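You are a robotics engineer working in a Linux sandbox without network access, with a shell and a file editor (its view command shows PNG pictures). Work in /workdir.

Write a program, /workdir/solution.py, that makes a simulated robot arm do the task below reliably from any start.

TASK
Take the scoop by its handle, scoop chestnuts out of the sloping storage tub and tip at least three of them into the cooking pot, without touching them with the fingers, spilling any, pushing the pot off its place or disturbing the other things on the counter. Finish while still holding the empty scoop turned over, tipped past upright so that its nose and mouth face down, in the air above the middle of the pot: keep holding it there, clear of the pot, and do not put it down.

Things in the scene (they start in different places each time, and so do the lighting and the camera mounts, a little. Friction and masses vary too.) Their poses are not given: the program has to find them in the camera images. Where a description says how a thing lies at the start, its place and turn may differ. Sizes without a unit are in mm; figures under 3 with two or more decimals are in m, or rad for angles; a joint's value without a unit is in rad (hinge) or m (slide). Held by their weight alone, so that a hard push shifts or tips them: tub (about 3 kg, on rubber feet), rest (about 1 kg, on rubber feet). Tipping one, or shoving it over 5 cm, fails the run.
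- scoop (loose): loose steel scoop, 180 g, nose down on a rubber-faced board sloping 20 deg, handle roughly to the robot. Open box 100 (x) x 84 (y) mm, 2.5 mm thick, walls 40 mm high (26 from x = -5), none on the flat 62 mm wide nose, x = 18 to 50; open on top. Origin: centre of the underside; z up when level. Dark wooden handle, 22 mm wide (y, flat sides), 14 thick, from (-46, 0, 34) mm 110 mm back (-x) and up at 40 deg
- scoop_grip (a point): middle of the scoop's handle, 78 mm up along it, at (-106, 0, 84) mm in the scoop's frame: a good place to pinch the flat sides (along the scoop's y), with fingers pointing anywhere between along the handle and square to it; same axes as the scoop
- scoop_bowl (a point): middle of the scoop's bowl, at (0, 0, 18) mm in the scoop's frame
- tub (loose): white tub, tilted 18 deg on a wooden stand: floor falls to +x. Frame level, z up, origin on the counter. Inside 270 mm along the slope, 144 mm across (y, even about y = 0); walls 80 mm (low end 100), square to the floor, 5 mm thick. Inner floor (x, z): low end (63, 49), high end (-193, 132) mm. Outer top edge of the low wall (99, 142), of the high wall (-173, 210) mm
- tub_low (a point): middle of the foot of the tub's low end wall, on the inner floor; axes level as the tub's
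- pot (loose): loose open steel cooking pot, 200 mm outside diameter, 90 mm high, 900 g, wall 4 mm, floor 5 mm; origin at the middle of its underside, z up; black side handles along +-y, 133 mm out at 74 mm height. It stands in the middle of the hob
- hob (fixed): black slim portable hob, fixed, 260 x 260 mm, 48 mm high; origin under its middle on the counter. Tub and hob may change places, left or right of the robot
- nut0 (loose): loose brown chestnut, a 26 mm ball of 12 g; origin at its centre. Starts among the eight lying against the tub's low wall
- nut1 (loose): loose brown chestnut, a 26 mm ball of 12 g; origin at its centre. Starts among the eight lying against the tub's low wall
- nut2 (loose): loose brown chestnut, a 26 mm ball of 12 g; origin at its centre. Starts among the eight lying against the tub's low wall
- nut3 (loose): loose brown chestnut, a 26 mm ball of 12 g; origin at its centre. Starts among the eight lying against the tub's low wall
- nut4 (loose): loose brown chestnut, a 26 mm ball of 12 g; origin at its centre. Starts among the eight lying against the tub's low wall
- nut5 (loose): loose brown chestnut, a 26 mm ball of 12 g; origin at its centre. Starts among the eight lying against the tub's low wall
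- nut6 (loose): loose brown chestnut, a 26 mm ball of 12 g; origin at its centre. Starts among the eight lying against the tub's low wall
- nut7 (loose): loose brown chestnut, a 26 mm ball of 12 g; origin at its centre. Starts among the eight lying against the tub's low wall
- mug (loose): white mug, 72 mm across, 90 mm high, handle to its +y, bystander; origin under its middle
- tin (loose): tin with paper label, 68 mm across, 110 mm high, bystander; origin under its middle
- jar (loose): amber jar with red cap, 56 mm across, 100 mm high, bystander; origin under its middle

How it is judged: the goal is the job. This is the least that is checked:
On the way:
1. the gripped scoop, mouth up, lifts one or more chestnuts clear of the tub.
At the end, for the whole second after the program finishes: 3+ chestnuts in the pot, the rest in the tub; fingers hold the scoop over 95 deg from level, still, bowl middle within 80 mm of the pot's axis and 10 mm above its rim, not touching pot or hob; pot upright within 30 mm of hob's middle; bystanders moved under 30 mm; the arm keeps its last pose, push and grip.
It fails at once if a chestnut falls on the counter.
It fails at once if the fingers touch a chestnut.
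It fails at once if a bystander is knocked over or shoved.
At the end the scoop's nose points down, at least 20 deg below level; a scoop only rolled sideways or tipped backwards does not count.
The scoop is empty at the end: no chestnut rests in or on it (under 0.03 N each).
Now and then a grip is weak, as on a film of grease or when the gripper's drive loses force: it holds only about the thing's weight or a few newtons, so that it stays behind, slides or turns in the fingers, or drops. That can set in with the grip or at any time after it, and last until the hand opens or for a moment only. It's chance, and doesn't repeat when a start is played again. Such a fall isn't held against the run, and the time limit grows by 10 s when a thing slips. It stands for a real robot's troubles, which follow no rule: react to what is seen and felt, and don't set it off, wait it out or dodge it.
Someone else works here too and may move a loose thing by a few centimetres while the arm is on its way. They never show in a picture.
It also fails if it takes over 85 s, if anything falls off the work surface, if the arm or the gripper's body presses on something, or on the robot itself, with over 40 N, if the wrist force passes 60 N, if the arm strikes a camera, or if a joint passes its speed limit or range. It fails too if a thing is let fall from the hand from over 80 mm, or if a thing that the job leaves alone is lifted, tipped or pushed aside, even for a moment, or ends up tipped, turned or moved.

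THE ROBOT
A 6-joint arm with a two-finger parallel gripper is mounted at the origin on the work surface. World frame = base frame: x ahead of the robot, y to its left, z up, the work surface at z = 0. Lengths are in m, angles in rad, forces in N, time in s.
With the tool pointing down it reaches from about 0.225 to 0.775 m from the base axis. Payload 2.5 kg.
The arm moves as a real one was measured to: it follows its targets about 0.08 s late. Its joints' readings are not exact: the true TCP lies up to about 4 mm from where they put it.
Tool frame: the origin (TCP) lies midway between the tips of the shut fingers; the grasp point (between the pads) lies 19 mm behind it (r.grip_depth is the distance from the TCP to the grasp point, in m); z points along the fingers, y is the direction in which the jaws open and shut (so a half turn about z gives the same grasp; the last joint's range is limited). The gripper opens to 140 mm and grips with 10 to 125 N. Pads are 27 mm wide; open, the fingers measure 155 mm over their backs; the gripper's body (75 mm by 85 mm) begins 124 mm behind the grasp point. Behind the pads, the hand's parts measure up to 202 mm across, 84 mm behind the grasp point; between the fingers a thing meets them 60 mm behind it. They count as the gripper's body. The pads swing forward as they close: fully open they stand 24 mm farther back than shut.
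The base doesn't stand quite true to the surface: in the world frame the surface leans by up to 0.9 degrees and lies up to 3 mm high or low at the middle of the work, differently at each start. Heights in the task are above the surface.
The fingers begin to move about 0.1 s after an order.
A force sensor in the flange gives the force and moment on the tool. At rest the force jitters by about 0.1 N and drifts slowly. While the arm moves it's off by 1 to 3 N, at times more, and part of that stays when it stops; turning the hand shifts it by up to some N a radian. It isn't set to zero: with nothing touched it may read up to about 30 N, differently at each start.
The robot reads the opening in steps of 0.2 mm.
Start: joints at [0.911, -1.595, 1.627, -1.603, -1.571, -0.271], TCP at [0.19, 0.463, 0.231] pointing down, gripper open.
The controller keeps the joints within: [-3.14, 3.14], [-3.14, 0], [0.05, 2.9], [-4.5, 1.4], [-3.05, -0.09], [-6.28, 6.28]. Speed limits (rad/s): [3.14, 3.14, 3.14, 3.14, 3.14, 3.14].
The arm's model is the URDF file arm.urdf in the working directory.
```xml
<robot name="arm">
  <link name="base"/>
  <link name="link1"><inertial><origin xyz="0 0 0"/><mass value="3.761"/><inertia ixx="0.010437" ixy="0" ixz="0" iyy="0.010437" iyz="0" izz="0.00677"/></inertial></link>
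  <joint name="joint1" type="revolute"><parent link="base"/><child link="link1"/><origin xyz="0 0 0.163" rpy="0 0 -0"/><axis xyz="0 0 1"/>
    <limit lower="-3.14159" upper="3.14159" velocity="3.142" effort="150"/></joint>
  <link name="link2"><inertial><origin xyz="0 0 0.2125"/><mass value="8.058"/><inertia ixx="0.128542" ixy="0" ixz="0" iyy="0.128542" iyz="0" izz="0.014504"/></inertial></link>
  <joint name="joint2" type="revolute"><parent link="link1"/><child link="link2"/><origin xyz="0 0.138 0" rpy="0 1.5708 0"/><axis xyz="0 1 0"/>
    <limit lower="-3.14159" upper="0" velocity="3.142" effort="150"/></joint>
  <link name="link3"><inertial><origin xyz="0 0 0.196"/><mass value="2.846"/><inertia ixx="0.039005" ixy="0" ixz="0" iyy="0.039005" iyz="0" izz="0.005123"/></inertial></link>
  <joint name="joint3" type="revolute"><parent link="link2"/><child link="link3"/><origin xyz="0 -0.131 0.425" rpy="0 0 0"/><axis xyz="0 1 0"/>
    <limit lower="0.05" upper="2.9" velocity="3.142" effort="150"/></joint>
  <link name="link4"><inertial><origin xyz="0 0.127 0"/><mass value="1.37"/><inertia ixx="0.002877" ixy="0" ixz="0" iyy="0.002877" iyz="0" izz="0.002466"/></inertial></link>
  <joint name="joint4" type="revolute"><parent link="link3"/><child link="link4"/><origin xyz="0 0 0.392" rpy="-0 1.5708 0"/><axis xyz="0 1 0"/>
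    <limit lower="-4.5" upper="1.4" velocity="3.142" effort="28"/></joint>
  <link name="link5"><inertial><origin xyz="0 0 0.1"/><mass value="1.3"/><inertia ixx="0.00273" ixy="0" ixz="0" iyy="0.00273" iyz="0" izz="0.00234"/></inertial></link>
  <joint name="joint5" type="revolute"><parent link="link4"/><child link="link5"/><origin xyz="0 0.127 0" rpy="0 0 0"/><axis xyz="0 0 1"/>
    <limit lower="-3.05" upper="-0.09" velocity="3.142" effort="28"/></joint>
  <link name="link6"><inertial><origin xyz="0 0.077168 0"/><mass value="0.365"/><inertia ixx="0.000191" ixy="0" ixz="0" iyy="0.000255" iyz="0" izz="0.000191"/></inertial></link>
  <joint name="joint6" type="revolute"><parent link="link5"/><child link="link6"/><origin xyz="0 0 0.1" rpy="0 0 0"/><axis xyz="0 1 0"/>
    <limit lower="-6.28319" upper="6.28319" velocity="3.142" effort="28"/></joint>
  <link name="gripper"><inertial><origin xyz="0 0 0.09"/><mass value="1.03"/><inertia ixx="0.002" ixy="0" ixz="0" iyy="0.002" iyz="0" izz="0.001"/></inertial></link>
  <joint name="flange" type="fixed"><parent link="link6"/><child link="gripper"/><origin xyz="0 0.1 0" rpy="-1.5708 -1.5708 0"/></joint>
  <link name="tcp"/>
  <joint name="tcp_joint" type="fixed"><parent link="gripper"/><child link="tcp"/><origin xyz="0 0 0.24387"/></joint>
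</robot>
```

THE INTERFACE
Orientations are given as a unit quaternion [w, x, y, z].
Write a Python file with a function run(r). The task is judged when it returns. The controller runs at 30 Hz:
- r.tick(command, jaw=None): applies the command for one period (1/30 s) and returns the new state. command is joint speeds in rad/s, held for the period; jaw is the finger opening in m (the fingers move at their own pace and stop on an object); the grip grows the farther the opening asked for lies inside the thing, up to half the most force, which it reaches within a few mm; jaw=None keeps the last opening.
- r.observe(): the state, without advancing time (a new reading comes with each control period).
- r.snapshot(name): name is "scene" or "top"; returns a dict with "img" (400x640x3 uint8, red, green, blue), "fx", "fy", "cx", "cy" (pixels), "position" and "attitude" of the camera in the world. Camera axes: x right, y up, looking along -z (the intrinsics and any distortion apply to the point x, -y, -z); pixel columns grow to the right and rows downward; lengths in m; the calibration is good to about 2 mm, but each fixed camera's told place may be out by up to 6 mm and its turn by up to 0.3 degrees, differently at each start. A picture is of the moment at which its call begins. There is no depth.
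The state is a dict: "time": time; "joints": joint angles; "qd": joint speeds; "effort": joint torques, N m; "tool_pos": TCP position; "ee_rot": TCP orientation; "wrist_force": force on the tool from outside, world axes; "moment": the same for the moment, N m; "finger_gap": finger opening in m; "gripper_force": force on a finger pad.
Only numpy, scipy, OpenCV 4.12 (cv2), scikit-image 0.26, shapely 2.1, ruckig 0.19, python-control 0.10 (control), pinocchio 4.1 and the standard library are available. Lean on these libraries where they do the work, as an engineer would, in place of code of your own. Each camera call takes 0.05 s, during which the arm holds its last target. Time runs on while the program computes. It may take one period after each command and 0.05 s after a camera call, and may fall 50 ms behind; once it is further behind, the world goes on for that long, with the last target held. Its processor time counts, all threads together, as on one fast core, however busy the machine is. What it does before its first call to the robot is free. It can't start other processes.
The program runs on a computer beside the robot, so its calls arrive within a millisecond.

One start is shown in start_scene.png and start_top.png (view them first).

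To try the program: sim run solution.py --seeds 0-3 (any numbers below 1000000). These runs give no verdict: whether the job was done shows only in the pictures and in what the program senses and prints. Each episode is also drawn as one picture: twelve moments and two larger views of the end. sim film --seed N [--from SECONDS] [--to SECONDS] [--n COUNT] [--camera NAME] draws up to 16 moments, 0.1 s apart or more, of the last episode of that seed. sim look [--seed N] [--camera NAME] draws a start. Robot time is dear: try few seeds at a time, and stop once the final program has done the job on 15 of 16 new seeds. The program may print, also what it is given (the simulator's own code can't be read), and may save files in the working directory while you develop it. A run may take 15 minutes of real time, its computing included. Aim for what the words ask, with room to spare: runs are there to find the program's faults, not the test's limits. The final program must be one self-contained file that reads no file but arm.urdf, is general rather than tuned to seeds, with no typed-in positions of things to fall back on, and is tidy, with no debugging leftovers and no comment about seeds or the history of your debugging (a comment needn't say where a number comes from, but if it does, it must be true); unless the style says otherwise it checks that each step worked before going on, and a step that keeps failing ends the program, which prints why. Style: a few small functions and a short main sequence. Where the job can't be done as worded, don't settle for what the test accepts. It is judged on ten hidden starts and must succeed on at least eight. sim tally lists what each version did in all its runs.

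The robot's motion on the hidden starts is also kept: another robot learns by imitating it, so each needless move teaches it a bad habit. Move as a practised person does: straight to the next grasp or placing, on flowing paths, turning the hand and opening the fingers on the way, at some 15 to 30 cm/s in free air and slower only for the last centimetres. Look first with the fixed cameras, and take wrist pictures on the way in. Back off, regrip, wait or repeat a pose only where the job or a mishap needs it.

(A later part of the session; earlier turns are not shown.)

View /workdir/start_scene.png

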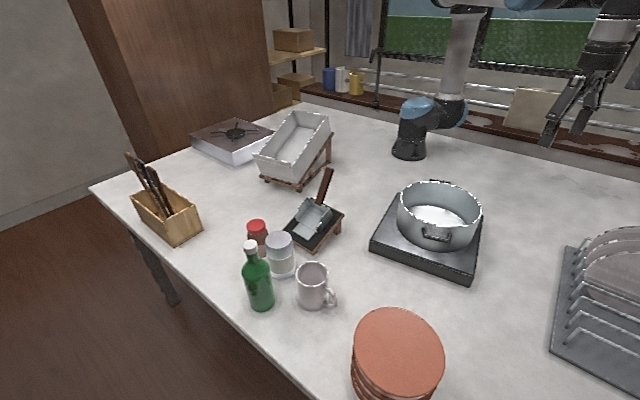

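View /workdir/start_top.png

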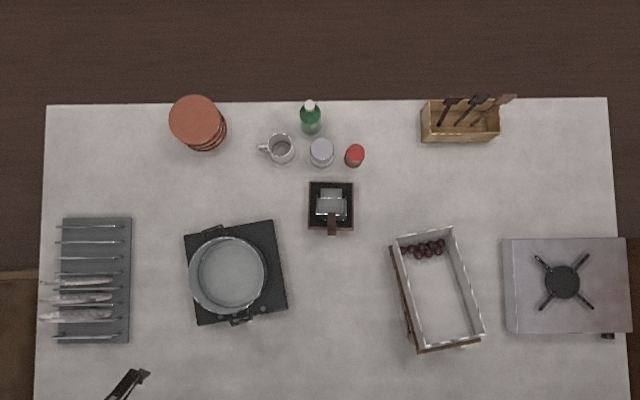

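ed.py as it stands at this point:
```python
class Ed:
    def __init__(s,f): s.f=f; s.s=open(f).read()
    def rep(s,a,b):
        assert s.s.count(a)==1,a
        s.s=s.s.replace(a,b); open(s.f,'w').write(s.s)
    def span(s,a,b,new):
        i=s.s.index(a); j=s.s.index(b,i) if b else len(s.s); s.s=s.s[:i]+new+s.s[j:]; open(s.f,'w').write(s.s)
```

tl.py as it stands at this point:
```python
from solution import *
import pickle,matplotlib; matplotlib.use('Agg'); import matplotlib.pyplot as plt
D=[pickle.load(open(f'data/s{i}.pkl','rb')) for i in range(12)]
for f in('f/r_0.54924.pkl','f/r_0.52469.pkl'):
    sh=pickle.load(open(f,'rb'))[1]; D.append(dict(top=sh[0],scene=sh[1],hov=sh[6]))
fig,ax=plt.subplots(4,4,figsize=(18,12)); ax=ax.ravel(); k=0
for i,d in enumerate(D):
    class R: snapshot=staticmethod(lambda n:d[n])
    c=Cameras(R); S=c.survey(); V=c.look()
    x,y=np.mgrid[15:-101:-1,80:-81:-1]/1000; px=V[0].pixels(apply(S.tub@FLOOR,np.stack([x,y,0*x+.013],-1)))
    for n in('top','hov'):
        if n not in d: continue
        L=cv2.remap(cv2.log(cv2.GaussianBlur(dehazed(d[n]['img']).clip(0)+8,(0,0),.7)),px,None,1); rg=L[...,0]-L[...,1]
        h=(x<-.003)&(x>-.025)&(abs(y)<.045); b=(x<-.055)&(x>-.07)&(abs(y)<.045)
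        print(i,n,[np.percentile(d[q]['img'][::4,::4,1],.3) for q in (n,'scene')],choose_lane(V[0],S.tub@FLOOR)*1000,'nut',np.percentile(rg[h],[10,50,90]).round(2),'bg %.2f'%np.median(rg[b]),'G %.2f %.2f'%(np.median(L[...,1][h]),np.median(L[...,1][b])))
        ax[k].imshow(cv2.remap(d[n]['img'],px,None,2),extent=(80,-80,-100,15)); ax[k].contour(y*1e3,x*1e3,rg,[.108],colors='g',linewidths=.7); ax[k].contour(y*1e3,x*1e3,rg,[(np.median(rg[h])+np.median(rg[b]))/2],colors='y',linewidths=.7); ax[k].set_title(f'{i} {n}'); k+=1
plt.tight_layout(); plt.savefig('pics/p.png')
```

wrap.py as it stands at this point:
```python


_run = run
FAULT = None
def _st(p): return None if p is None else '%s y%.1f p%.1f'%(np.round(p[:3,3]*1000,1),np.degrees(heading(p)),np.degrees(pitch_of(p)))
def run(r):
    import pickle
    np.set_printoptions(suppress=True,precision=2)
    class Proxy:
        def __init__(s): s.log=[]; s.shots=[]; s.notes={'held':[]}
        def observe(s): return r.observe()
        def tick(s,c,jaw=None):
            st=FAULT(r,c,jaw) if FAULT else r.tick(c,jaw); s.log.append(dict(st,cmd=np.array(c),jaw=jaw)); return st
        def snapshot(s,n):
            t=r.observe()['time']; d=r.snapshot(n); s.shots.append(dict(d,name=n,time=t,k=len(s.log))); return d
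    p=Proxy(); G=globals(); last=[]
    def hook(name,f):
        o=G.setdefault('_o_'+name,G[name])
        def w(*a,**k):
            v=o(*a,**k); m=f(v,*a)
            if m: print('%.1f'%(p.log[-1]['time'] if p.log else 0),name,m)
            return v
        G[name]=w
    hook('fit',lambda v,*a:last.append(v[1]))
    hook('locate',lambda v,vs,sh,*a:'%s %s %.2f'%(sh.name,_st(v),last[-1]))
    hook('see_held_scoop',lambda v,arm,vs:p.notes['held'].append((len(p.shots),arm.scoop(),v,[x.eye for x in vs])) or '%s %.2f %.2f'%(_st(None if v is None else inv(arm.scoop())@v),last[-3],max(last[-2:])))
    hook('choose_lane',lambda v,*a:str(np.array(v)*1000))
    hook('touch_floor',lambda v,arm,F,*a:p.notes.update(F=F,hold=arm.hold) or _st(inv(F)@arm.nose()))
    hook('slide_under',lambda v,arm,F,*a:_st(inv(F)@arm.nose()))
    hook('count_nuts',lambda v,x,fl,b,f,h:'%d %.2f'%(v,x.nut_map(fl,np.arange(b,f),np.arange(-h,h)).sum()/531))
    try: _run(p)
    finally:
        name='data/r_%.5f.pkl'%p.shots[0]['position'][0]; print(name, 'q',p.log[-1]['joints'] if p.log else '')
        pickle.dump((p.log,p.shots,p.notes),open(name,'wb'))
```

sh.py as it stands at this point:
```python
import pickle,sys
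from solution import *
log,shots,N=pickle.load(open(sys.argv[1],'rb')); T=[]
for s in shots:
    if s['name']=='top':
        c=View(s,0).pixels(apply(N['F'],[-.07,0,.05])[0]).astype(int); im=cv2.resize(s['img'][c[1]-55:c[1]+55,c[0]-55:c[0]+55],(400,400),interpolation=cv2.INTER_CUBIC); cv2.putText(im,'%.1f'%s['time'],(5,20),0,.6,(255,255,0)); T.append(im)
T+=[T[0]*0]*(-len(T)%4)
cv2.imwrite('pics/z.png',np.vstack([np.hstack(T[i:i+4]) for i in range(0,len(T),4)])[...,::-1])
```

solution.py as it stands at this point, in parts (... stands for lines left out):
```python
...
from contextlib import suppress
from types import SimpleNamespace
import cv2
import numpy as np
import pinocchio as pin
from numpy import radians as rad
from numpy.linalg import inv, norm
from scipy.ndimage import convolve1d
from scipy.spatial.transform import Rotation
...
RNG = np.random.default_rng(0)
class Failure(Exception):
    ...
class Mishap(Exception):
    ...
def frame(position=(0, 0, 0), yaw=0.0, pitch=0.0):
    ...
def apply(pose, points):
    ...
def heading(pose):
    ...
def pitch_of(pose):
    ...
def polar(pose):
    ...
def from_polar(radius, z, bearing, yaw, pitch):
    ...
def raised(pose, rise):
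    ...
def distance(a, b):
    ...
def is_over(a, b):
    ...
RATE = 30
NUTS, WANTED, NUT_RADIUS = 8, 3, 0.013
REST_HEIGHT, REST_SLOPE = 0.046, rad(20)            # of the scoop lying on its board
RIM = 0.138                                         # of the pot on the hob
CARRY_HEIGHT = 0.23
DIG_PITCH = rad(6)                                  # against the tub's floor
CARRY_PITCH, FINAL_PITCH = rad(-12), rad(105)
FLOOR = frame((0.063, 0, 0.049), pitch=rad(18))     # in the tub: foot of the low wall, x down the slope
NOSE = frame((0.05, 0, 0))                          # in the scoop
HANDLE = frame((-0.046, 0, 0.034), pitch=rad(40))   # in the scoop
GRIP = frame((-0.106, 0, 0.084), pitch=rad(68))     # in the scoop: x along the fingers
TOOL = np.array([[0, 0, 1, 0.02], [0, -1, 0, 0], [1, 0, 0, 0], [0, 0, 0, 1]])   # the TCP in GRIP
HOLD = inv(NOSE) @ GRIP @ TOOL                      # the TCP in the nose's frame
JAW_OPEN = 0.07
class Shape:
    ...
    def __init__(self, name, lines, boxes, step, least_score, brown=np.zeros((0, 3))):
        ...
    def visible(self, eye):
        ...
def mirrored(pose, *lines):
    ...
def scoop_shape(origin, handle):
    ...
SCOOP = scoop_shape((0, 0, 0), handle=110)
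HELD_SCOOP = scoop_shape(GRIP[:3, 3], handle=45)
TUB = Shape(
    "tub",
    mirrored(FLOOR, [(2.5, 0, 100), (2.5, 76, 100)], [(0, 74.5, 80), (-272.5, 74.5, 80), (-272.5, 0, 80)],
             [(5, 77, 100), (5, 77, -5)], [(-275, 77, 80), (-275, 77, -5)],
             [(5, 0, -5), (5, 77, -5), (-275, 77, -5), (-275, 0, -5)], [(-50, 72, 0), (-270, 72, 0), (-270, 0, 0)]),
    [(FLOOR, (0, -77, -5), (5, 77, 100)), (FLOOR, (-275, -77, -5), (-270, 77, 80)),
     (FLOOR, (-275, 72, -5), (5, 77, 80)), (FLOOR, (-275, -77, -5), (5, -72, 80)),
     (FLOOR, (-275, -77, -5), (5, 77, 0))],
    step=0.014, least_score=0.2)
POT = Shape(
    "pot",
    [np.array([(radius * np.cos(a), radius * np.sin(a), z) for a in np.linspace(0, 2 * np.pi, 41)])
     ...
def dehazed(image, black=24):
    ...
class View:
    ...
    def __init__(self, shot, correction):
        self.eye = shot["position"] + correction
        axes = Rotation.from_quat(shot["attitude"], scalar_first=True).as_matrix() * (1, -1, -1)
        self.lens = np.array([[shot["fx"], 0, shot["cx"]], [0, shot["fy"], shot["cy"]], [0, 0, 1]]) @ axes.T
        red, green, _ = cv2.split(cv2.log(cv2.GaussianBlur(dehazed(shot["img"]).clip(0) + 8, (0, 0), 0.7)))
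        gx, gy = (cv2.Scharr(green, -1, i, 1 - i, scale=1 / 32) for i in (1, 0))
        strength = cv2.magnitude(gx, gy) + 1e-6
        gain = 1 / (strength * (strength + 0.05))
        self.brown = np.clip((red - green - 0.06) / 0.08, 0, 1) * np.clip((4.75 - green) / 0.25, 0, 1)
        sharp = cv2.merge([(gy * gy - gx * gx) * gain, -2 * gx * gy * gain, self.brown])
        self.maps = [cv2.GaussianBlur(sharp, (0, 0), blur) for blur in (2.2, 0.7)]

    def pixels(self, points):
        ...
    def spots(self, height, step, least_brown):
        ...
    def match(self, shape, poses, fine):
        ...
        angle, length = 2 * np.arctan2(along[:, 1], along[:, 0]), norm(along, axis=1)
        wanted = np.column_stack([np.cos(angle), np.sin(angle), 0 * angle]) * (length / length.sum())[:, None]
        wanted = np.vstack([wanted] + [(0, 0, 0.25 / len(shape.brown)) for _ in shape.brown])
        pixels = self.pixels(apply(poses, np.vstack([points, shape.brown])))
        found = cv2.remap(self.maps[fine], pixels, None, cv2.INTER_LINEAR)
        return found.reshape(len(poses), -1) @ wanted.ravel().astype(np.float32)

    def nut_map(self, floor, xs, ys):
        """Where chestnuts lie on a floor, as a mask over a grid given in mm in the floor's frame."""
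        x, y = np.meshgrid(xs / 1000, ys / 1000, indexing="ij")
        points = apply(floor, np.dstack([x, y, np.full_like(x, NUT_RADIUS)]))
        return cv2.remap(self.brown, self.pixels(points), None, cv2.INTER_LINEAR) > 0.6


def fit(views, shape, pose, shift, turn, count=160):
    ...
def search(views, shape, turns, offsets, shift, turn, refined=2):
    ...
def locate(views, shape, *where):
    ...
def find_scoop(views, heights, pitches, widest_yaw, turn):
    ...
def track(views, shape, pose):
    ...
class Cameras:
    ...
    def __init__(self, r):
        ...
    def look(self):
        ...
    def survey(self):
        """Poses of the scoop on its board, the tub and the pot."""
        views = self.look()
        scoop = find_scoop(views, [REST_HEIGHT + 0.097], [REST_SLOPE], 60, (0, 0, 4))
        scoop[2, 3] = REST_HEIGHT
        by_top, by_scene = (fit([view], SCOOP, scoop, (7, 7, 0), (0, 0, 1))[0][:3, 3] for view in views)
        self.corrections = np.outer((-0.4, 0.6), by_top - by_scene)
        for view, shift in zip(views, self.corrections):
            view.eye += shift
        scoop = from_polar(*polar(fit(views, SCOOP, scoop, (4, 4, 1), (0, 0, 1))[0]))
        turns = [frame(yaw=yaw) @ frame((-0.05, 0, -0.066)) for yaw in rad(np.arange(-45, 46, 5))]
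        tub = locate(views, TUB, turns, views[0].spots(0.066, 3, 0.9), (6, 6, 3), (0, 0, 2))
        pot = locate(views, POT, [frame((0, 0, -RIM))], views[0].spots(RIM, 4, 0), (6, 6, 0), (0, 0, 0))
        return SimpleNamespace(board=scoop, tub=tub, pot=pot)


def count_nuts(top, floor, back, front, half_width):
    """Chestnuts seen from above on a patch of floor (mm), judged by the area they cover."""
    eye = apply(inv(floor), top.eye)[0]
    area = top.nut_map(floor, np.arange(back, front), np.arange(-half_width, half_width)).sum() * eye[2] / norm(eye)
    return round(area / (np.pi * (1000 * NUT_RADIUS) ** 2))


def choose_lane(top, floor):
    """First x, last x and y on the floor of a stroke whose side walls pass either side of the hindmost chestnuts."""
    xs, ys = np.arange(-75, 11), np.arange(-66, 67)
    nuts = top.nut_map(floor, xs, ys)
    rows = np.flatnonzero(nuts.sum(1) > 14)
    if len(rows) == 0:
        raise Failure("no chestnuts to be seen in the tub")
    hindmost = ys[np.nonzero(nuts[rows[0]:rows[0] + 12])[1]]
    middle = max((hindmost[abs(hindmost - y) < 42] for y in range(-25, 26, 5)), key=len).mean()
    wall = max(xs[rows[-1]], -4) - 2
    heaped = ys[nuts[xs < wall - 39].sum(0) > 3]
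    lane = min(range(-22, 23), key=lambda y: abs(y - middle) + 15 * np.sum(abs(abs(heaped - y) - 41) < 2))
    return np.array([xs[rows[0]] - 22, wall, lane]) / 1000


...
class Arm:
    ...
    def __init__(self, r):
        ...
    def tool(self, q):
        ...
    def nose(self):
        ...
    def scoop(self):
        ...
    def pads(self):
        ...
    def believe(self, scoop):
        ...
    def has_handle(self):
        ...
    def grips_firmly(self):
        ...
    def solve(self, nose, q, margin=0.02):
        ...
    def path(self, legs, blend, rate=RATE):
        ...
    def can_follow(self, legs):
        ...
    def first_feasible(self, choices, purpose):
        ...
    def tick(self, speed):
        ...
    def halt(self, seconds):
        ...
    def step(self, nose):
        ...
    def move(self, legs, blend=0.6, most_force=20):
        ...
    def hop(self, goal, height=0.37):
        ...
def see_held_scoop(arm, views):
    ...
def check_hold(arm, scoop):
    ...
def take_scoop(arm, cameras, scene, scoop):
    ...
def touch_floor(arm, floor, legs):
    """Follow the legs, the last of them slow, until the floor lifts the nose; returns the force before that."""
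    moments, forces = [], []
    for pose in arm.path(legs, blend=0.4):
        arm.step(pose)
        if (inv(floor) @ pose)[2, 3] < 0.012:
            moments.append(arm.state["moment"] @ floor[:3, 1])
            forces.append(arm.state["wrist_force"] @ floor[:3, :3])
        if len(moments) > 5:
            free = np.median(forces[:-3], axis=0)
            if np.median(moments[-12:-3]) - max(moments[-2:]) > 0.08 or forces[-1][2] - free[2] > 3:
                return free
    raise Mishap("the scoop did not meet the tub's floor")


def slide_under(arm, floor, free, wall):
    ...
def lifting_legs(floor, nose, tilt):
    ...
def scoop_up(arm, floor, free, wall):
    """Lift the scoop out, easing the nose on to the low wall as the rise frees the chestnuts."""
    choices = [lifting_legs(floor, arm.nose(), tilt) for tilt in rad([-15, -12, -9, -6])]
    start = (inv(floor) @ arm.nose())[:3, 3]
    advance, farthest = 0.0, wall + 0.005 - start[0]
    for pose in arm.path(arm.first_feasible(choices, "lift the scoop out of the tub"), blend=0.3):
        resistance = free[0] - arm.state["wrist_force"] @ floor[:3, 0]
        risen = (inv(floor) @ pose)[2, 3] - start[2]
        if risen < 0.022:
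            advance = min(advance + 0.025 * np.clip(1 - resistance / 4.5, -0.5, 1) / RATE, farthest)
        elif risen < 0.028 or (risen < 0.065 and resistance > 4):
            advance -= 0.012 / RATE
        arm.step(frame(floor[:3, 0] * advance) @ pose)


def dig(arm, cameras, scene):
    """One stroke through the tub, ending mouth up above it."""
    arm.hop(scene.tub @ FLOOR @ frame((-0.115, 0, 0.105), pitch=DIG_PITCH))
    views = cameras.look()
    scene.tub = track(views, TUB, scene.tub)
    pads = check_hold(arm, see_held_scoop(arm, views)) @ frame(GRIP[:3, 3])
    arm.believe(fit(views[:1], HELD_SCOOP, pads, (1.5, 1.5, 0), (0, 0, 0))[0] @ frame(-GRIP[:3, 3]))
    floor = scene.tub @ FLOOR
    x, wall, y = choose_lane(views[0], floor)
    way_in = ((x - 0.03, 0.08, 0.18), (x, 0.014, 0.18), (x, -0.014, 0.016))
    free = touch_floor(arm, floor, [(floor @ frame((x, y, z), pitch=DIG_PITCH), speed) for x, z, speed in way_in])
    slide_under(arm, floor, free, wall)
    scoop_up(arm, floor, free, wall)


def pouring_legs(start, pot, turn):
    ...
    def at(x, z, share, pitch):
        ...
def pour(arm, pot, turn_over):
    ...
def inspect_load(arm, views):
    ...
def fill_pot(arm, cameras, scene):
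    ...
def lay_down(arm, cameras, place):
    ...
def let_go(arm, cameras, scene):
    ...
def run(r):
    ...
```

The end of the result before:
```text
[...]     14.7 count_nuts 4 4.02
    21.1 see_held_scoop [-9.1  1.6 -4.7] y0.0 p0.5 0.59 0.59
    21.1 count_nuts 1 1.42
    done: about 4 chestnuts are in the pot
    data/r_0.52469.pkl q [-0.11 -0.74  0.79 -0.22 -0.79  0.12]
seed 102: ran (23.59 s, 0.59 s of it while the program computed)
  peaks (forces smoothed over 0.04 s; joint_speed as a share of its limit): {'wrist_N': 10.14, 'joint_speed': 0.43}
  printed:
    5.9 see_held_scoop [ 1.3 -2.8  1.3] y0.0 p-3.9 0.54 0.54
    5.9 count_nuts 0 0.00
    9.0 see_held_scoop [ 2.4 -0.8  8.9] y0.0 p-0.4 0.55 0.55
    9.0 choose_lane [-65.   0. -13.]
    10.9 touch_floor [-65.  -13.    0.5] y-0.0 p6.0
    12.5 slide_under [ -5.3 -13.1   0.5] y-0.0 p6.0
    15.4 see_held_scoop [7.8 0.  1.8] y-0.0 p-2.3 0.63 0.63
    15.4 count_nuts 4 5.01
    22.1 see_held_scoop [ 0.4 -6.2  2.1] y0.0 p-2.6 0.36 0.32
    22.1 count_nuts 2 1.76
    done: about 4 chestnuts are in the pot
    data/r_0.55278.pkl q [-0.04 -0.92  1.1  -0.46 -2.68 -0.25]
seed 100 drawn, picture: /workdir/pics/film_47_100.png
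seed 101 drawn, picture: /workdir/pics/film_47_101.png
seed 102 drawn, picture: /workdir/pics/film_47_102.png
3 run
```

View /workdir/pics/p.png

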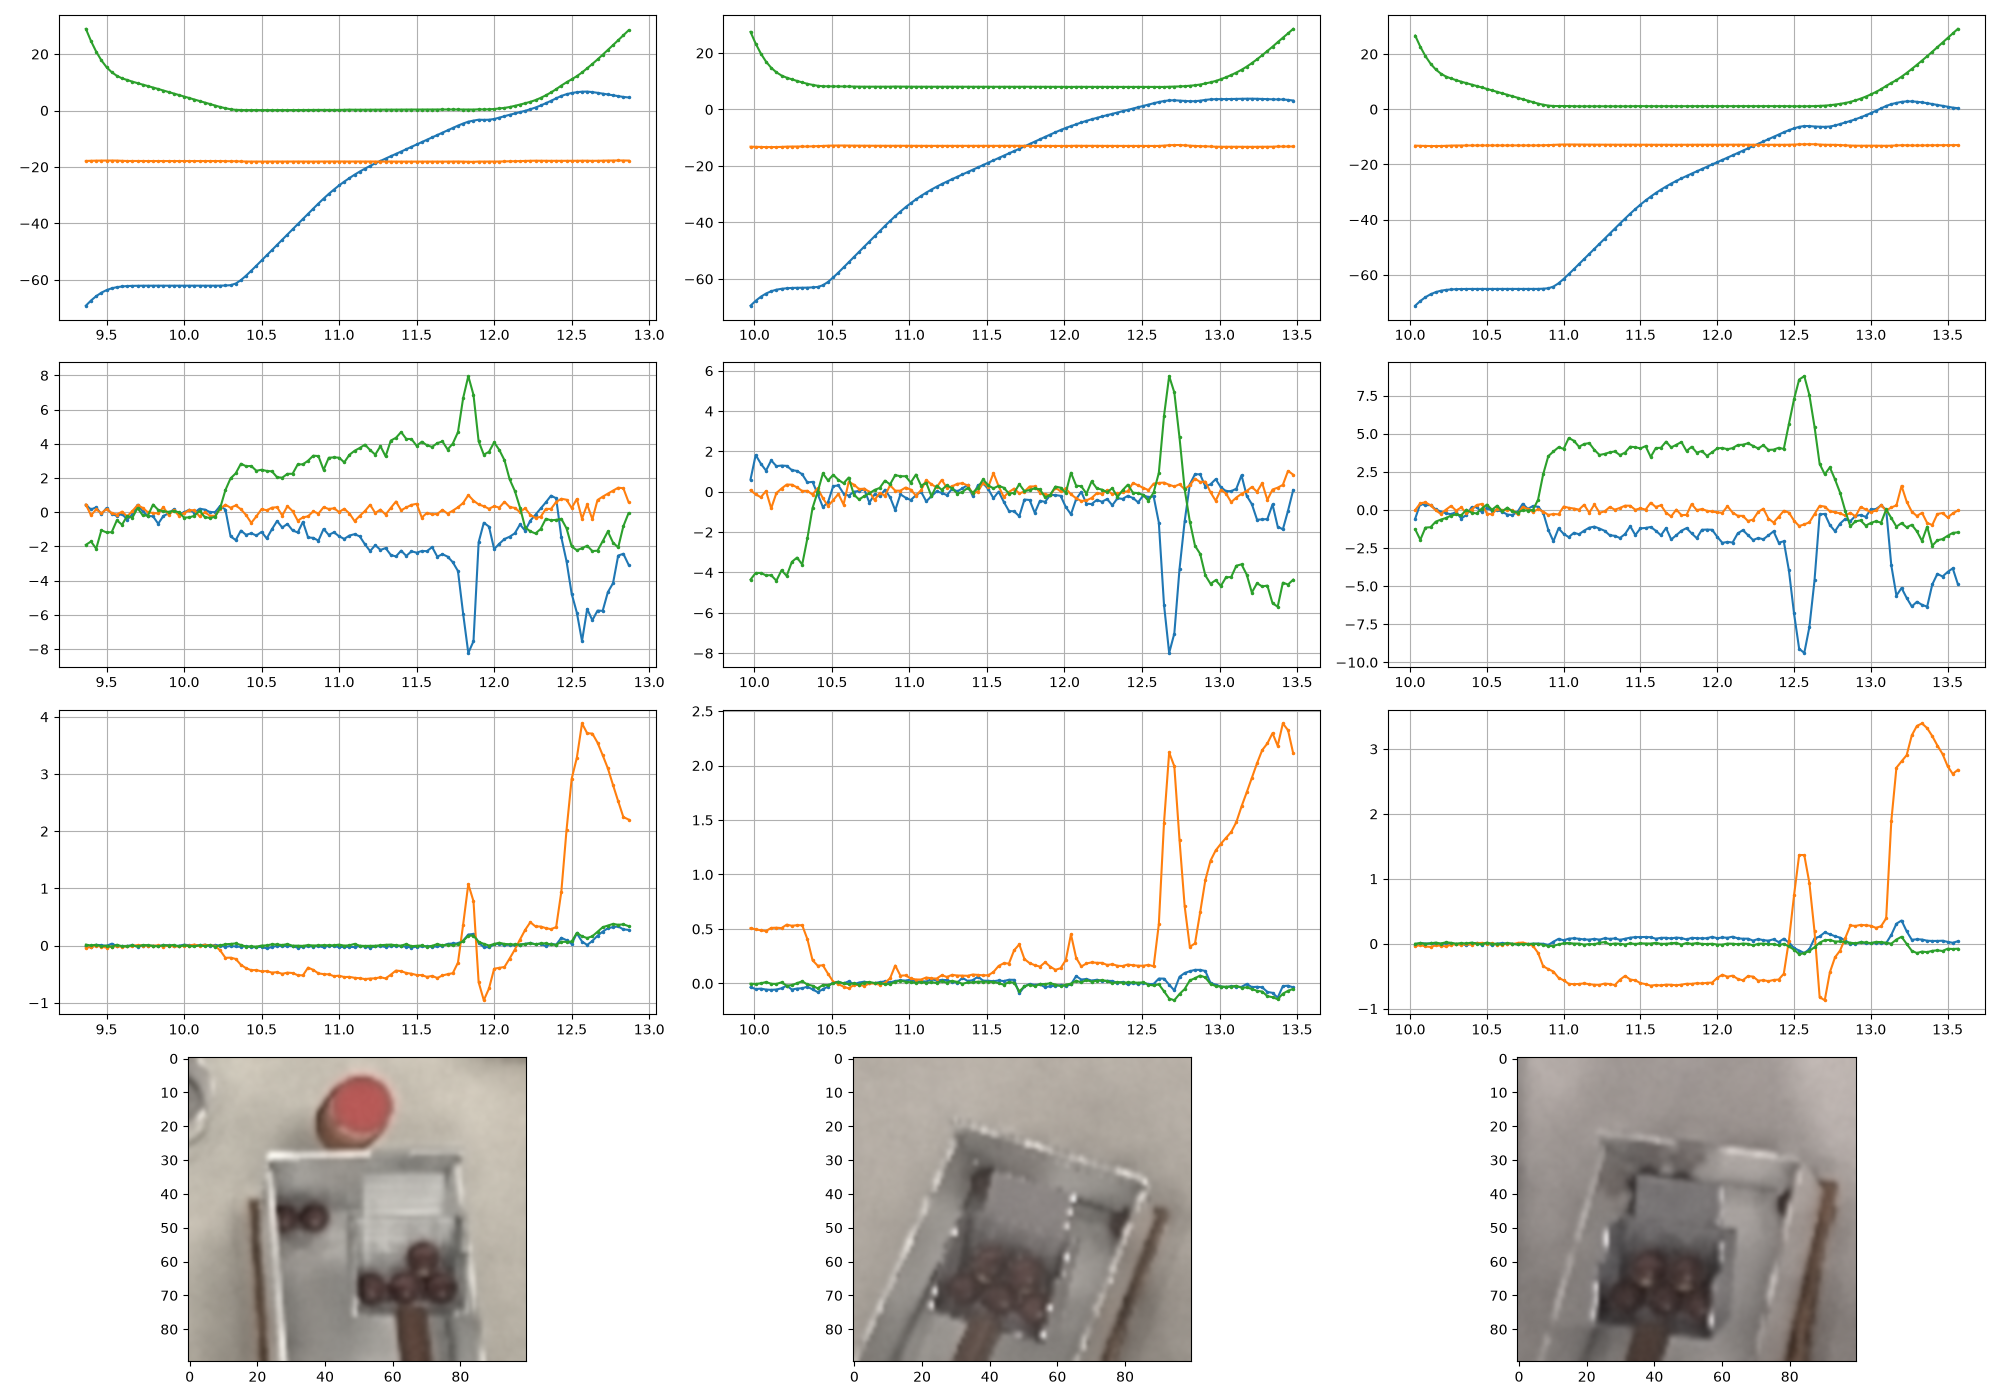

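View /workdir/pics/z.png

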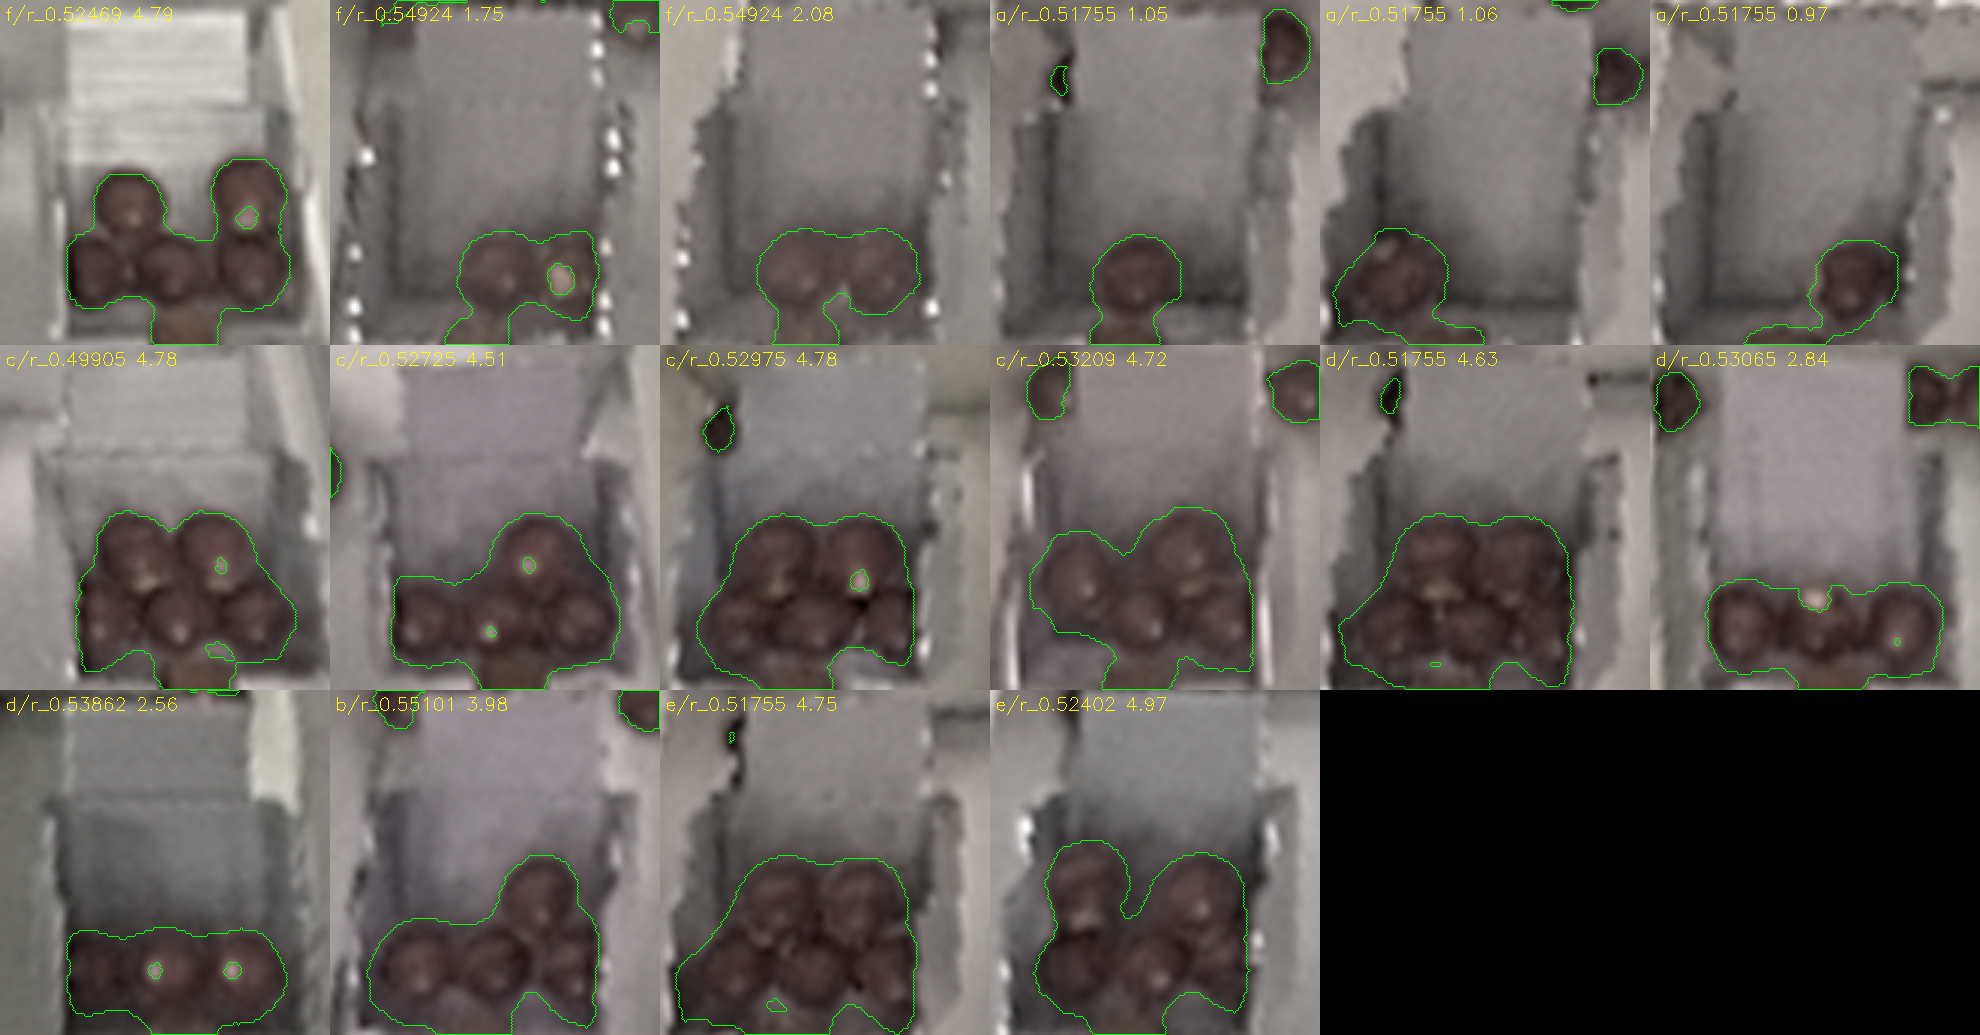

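```bash
cd /workdir; python - <<'E'
from ed import Ed
e=Ed('solution.py')
e.rep("        self.brown = np.clip((red - green - 0.06) / 0.08, 0, 1) * np.clip((4.75 - green) / 0.25, 0, 1)\n","""        dark = np.clip((4.75 - green) / 0.25, 0, 1)
        self.redness, self.brown = dark * (red - green), dark * np.clip((red - green - 0.06) / 0.08, 0, 1)
""")
e.span("    def nut_map","\n\ndef fit",'''    def over_floor(self, picture, floor, xs, ys):
        """A map's values at the height of chestnuts on a floor, over a grid given in mm in the floor's frame."""
        x, y = np.meshgrid(xs / 1000, ys / 1000, indexing="ij")
        points = apply(floor, np.dstack([x, y, np.full_like(x, NUT_RADIUS)]))
        return cv2.remap(picture, self.pixels(points), None, cv2.INTER_LINEAR)
''')
e.span("    area = top.nut_map","\n\ndef choose",'''    nuts = top.over_floor(top.brown, floor, np.arange(back, front), np.arange(-half_width, half_width)) > 0.6
    return round(nuts.sum() * eye[2] / norm(eye) / (np.pi * (1000 * NUT_RADIUS) ** 2))
''')
e.rep("    nuts = top.nut_map(floor, xs, ys)\n","    redness = top.over_floor(top.redness, floor, xs, ys)\n    nuts = redness > max(0.05, 0.45 * np.percentile(redness, 92))\n")
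e.rep("views[0].spots(0.066, 3, 0.9)","views[0].spots(0.066, 3, 0.5)")
e.rep("[2, 3] < 0.012:","[2, 3] < 0.024:"); e.rep("np.median(forces[:-3]","np.median(forces[-12:-3]"); e.rep("free[2] > 3:","free[2] > 3.5:"); e.rep("(x, 0.014, 0.18)","(x, 0.015, 0.18)")
e.rep("> -0.004:","> -0.008:"); e.rep("wall + 0.005 - start","wall + 0.009 - start")
e.rep("    return round(nuts","    return round(nuts")
w=Ed('wrap.py'); w.rep("x.nut_map(fl,np.arange(b,f),np.arange(-h,h)).sum()","(x.over_floor(x.brown,fl,np.arange(b,f),np.arange(-h,h))>.6).sum()")
E
python tl.py | sed 's/\[np.*)\]//' | cut -c1-30; sim run solution.py --seeds 200-207
cat > ends.py <<'E'
import cv2,glob,sys,os,subprocess,numpy as np
T=[]
for s in range(int(sys.argv[1]),int(sys.argv[2])+1):
    im=cv2.imread(max(glob.glob(f'pics/film_*_{s}.png'),key=os.path.getmtime))[675:]
    im=np.hstack([im[90:420,40:560],im[50:380,720:1160]]); cv2.putText(im,str(s),(5,22),0,.7,(0,255,255),2); T.append(im)
T+=[T[0]*0]*(len(T)%2)
cv2.imwrite('pics/z.png',np.vstack([np.hstack(T[i:i+2]) for i in range(0,len(T),2)]))
E
python ends.py 200 207
```

View /workdir/pics/z.png

```text
0 top  [-64.   0. -14.] nut [0
1 top  [-67.  -3. -11.] nut [0
2 top  [-63.   1. -12.] nut [0
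3 top  [-59.   5. -19.] nut [0
4 top  [-64.   0. -19.] nut [0
5 top  [-70.  -4. -12.] nut [0
6 top  [-66.   1. -18.] nut [0
7 top  [-62.   4. -11.] nut [0
8 top  [-66.   0. -14.] nut [0
9 top  [-66.   0. -16.] nut [0
10 top  [-65.  -1. -18.] nut [
11 top  [-61.   1.  -9.] nut [
12 top  [-64.   1. -14.] nut [
12 hov  [-64.   1. -14.] nut [
13 top  [-62.   4. -17.] nut [
13 hov  [-62.   4. -17.] nut [
seed 200: ran (26.17 s, 0.53 s of it while the program computed)
  peaks (forces smoothed over 0.04 s; joint_speed as a share of its limit): {'wrist_N': 12.75, 'joint_speed': 0.38}
  printed:
    mishap: the scoop has slipped in the fingers
    done: about 4 chestnuts are in the pot
seed 201: ran (39.49 s, 0.69 s of it while the program computed)
  peaks (forces smoothed over 0.04 s; joint_speed as a share of its limit): {'wrist_N': 15.86, 'joint_speed': 0.34}
  printed:
    done: about 3 chestnuts are in the pot
seed 202: ran (22.62 s, 0.56 s of it while the program computed)
  peaks (forces smoothed over 0.04 s; joint_speed as a share of its limit): {'wrist_N': 11.99, 'joint_speed': 0.34}
  printed:
    done: about 5 chestnuts are in the pot
seed 203: ran (23.9 s, 0.53 s of it while the program computed)
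  peaks (forces smoothed over 0.04 s; joint_speed as a share of its limit): {'wrist_N': 11.43, 'joint_speed': 0.36}
  printed:
    done: about 5 chestnuts are in the pot
seed 204: ran (22.74 s, 0.51 s of it while the program computed)
  peaks (forces smoothed over 0.04 s; joint_speed as a share of its limit): {'wrist_N': 11.48, 'joint_speed': 0.42}
  printed:
    done: about 5 chestnuts are in the pot
seed 205: ran (23.02 s, 0.53 s of it while the program computed)
  peaks (forces smoothed over 0.04 s; joint_speed as a share of its limit): {'wrist_N': 11.5, 'joint_speed': 0.36}
  printed:
    done: about 5 chestnuts are in the pot
seed 206: ran (22.7 s, 0.43 s of it while the program computed)
  peaks (forces smoothed over 0.04 s; joint_speed as a share of its limit): {'wrist_N': 11.33, 'joint_speed': 0.44}
  printed:
    done: about 4 chestnuts are in the pot
seed 207: ran (23.71 s, 0.47 s of it while the program computed)
  peaks (forces smoothed over 0.04 s; joint_speed as a share of its limit): {'wrist_N': 10.45, 'joint_speed': 0.46}
  printed:
    done: about 5 chestnuts are in the pot
seed 200 drawn, picture: /workdir/pics/film_55_200.png
seed 201 drawn, picture: /workdir/pics/film_55_201.png
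seed 202 drawn, picture: /workdir/pics/film_55_202.png
seed 203 drawn, picture: /workdir/pics/film_55_203.png
seed 204 drawn, picture: /workdir/pics/film_55_204.png
seed 205 drawn, picture: /workdir/pics/film_55_205.png
seed 206 drawn, picture: /workdir/pics/film_55_206.png
seed 207 drawn, picture: /workdir/pics/film_55_207.png
8 run
```

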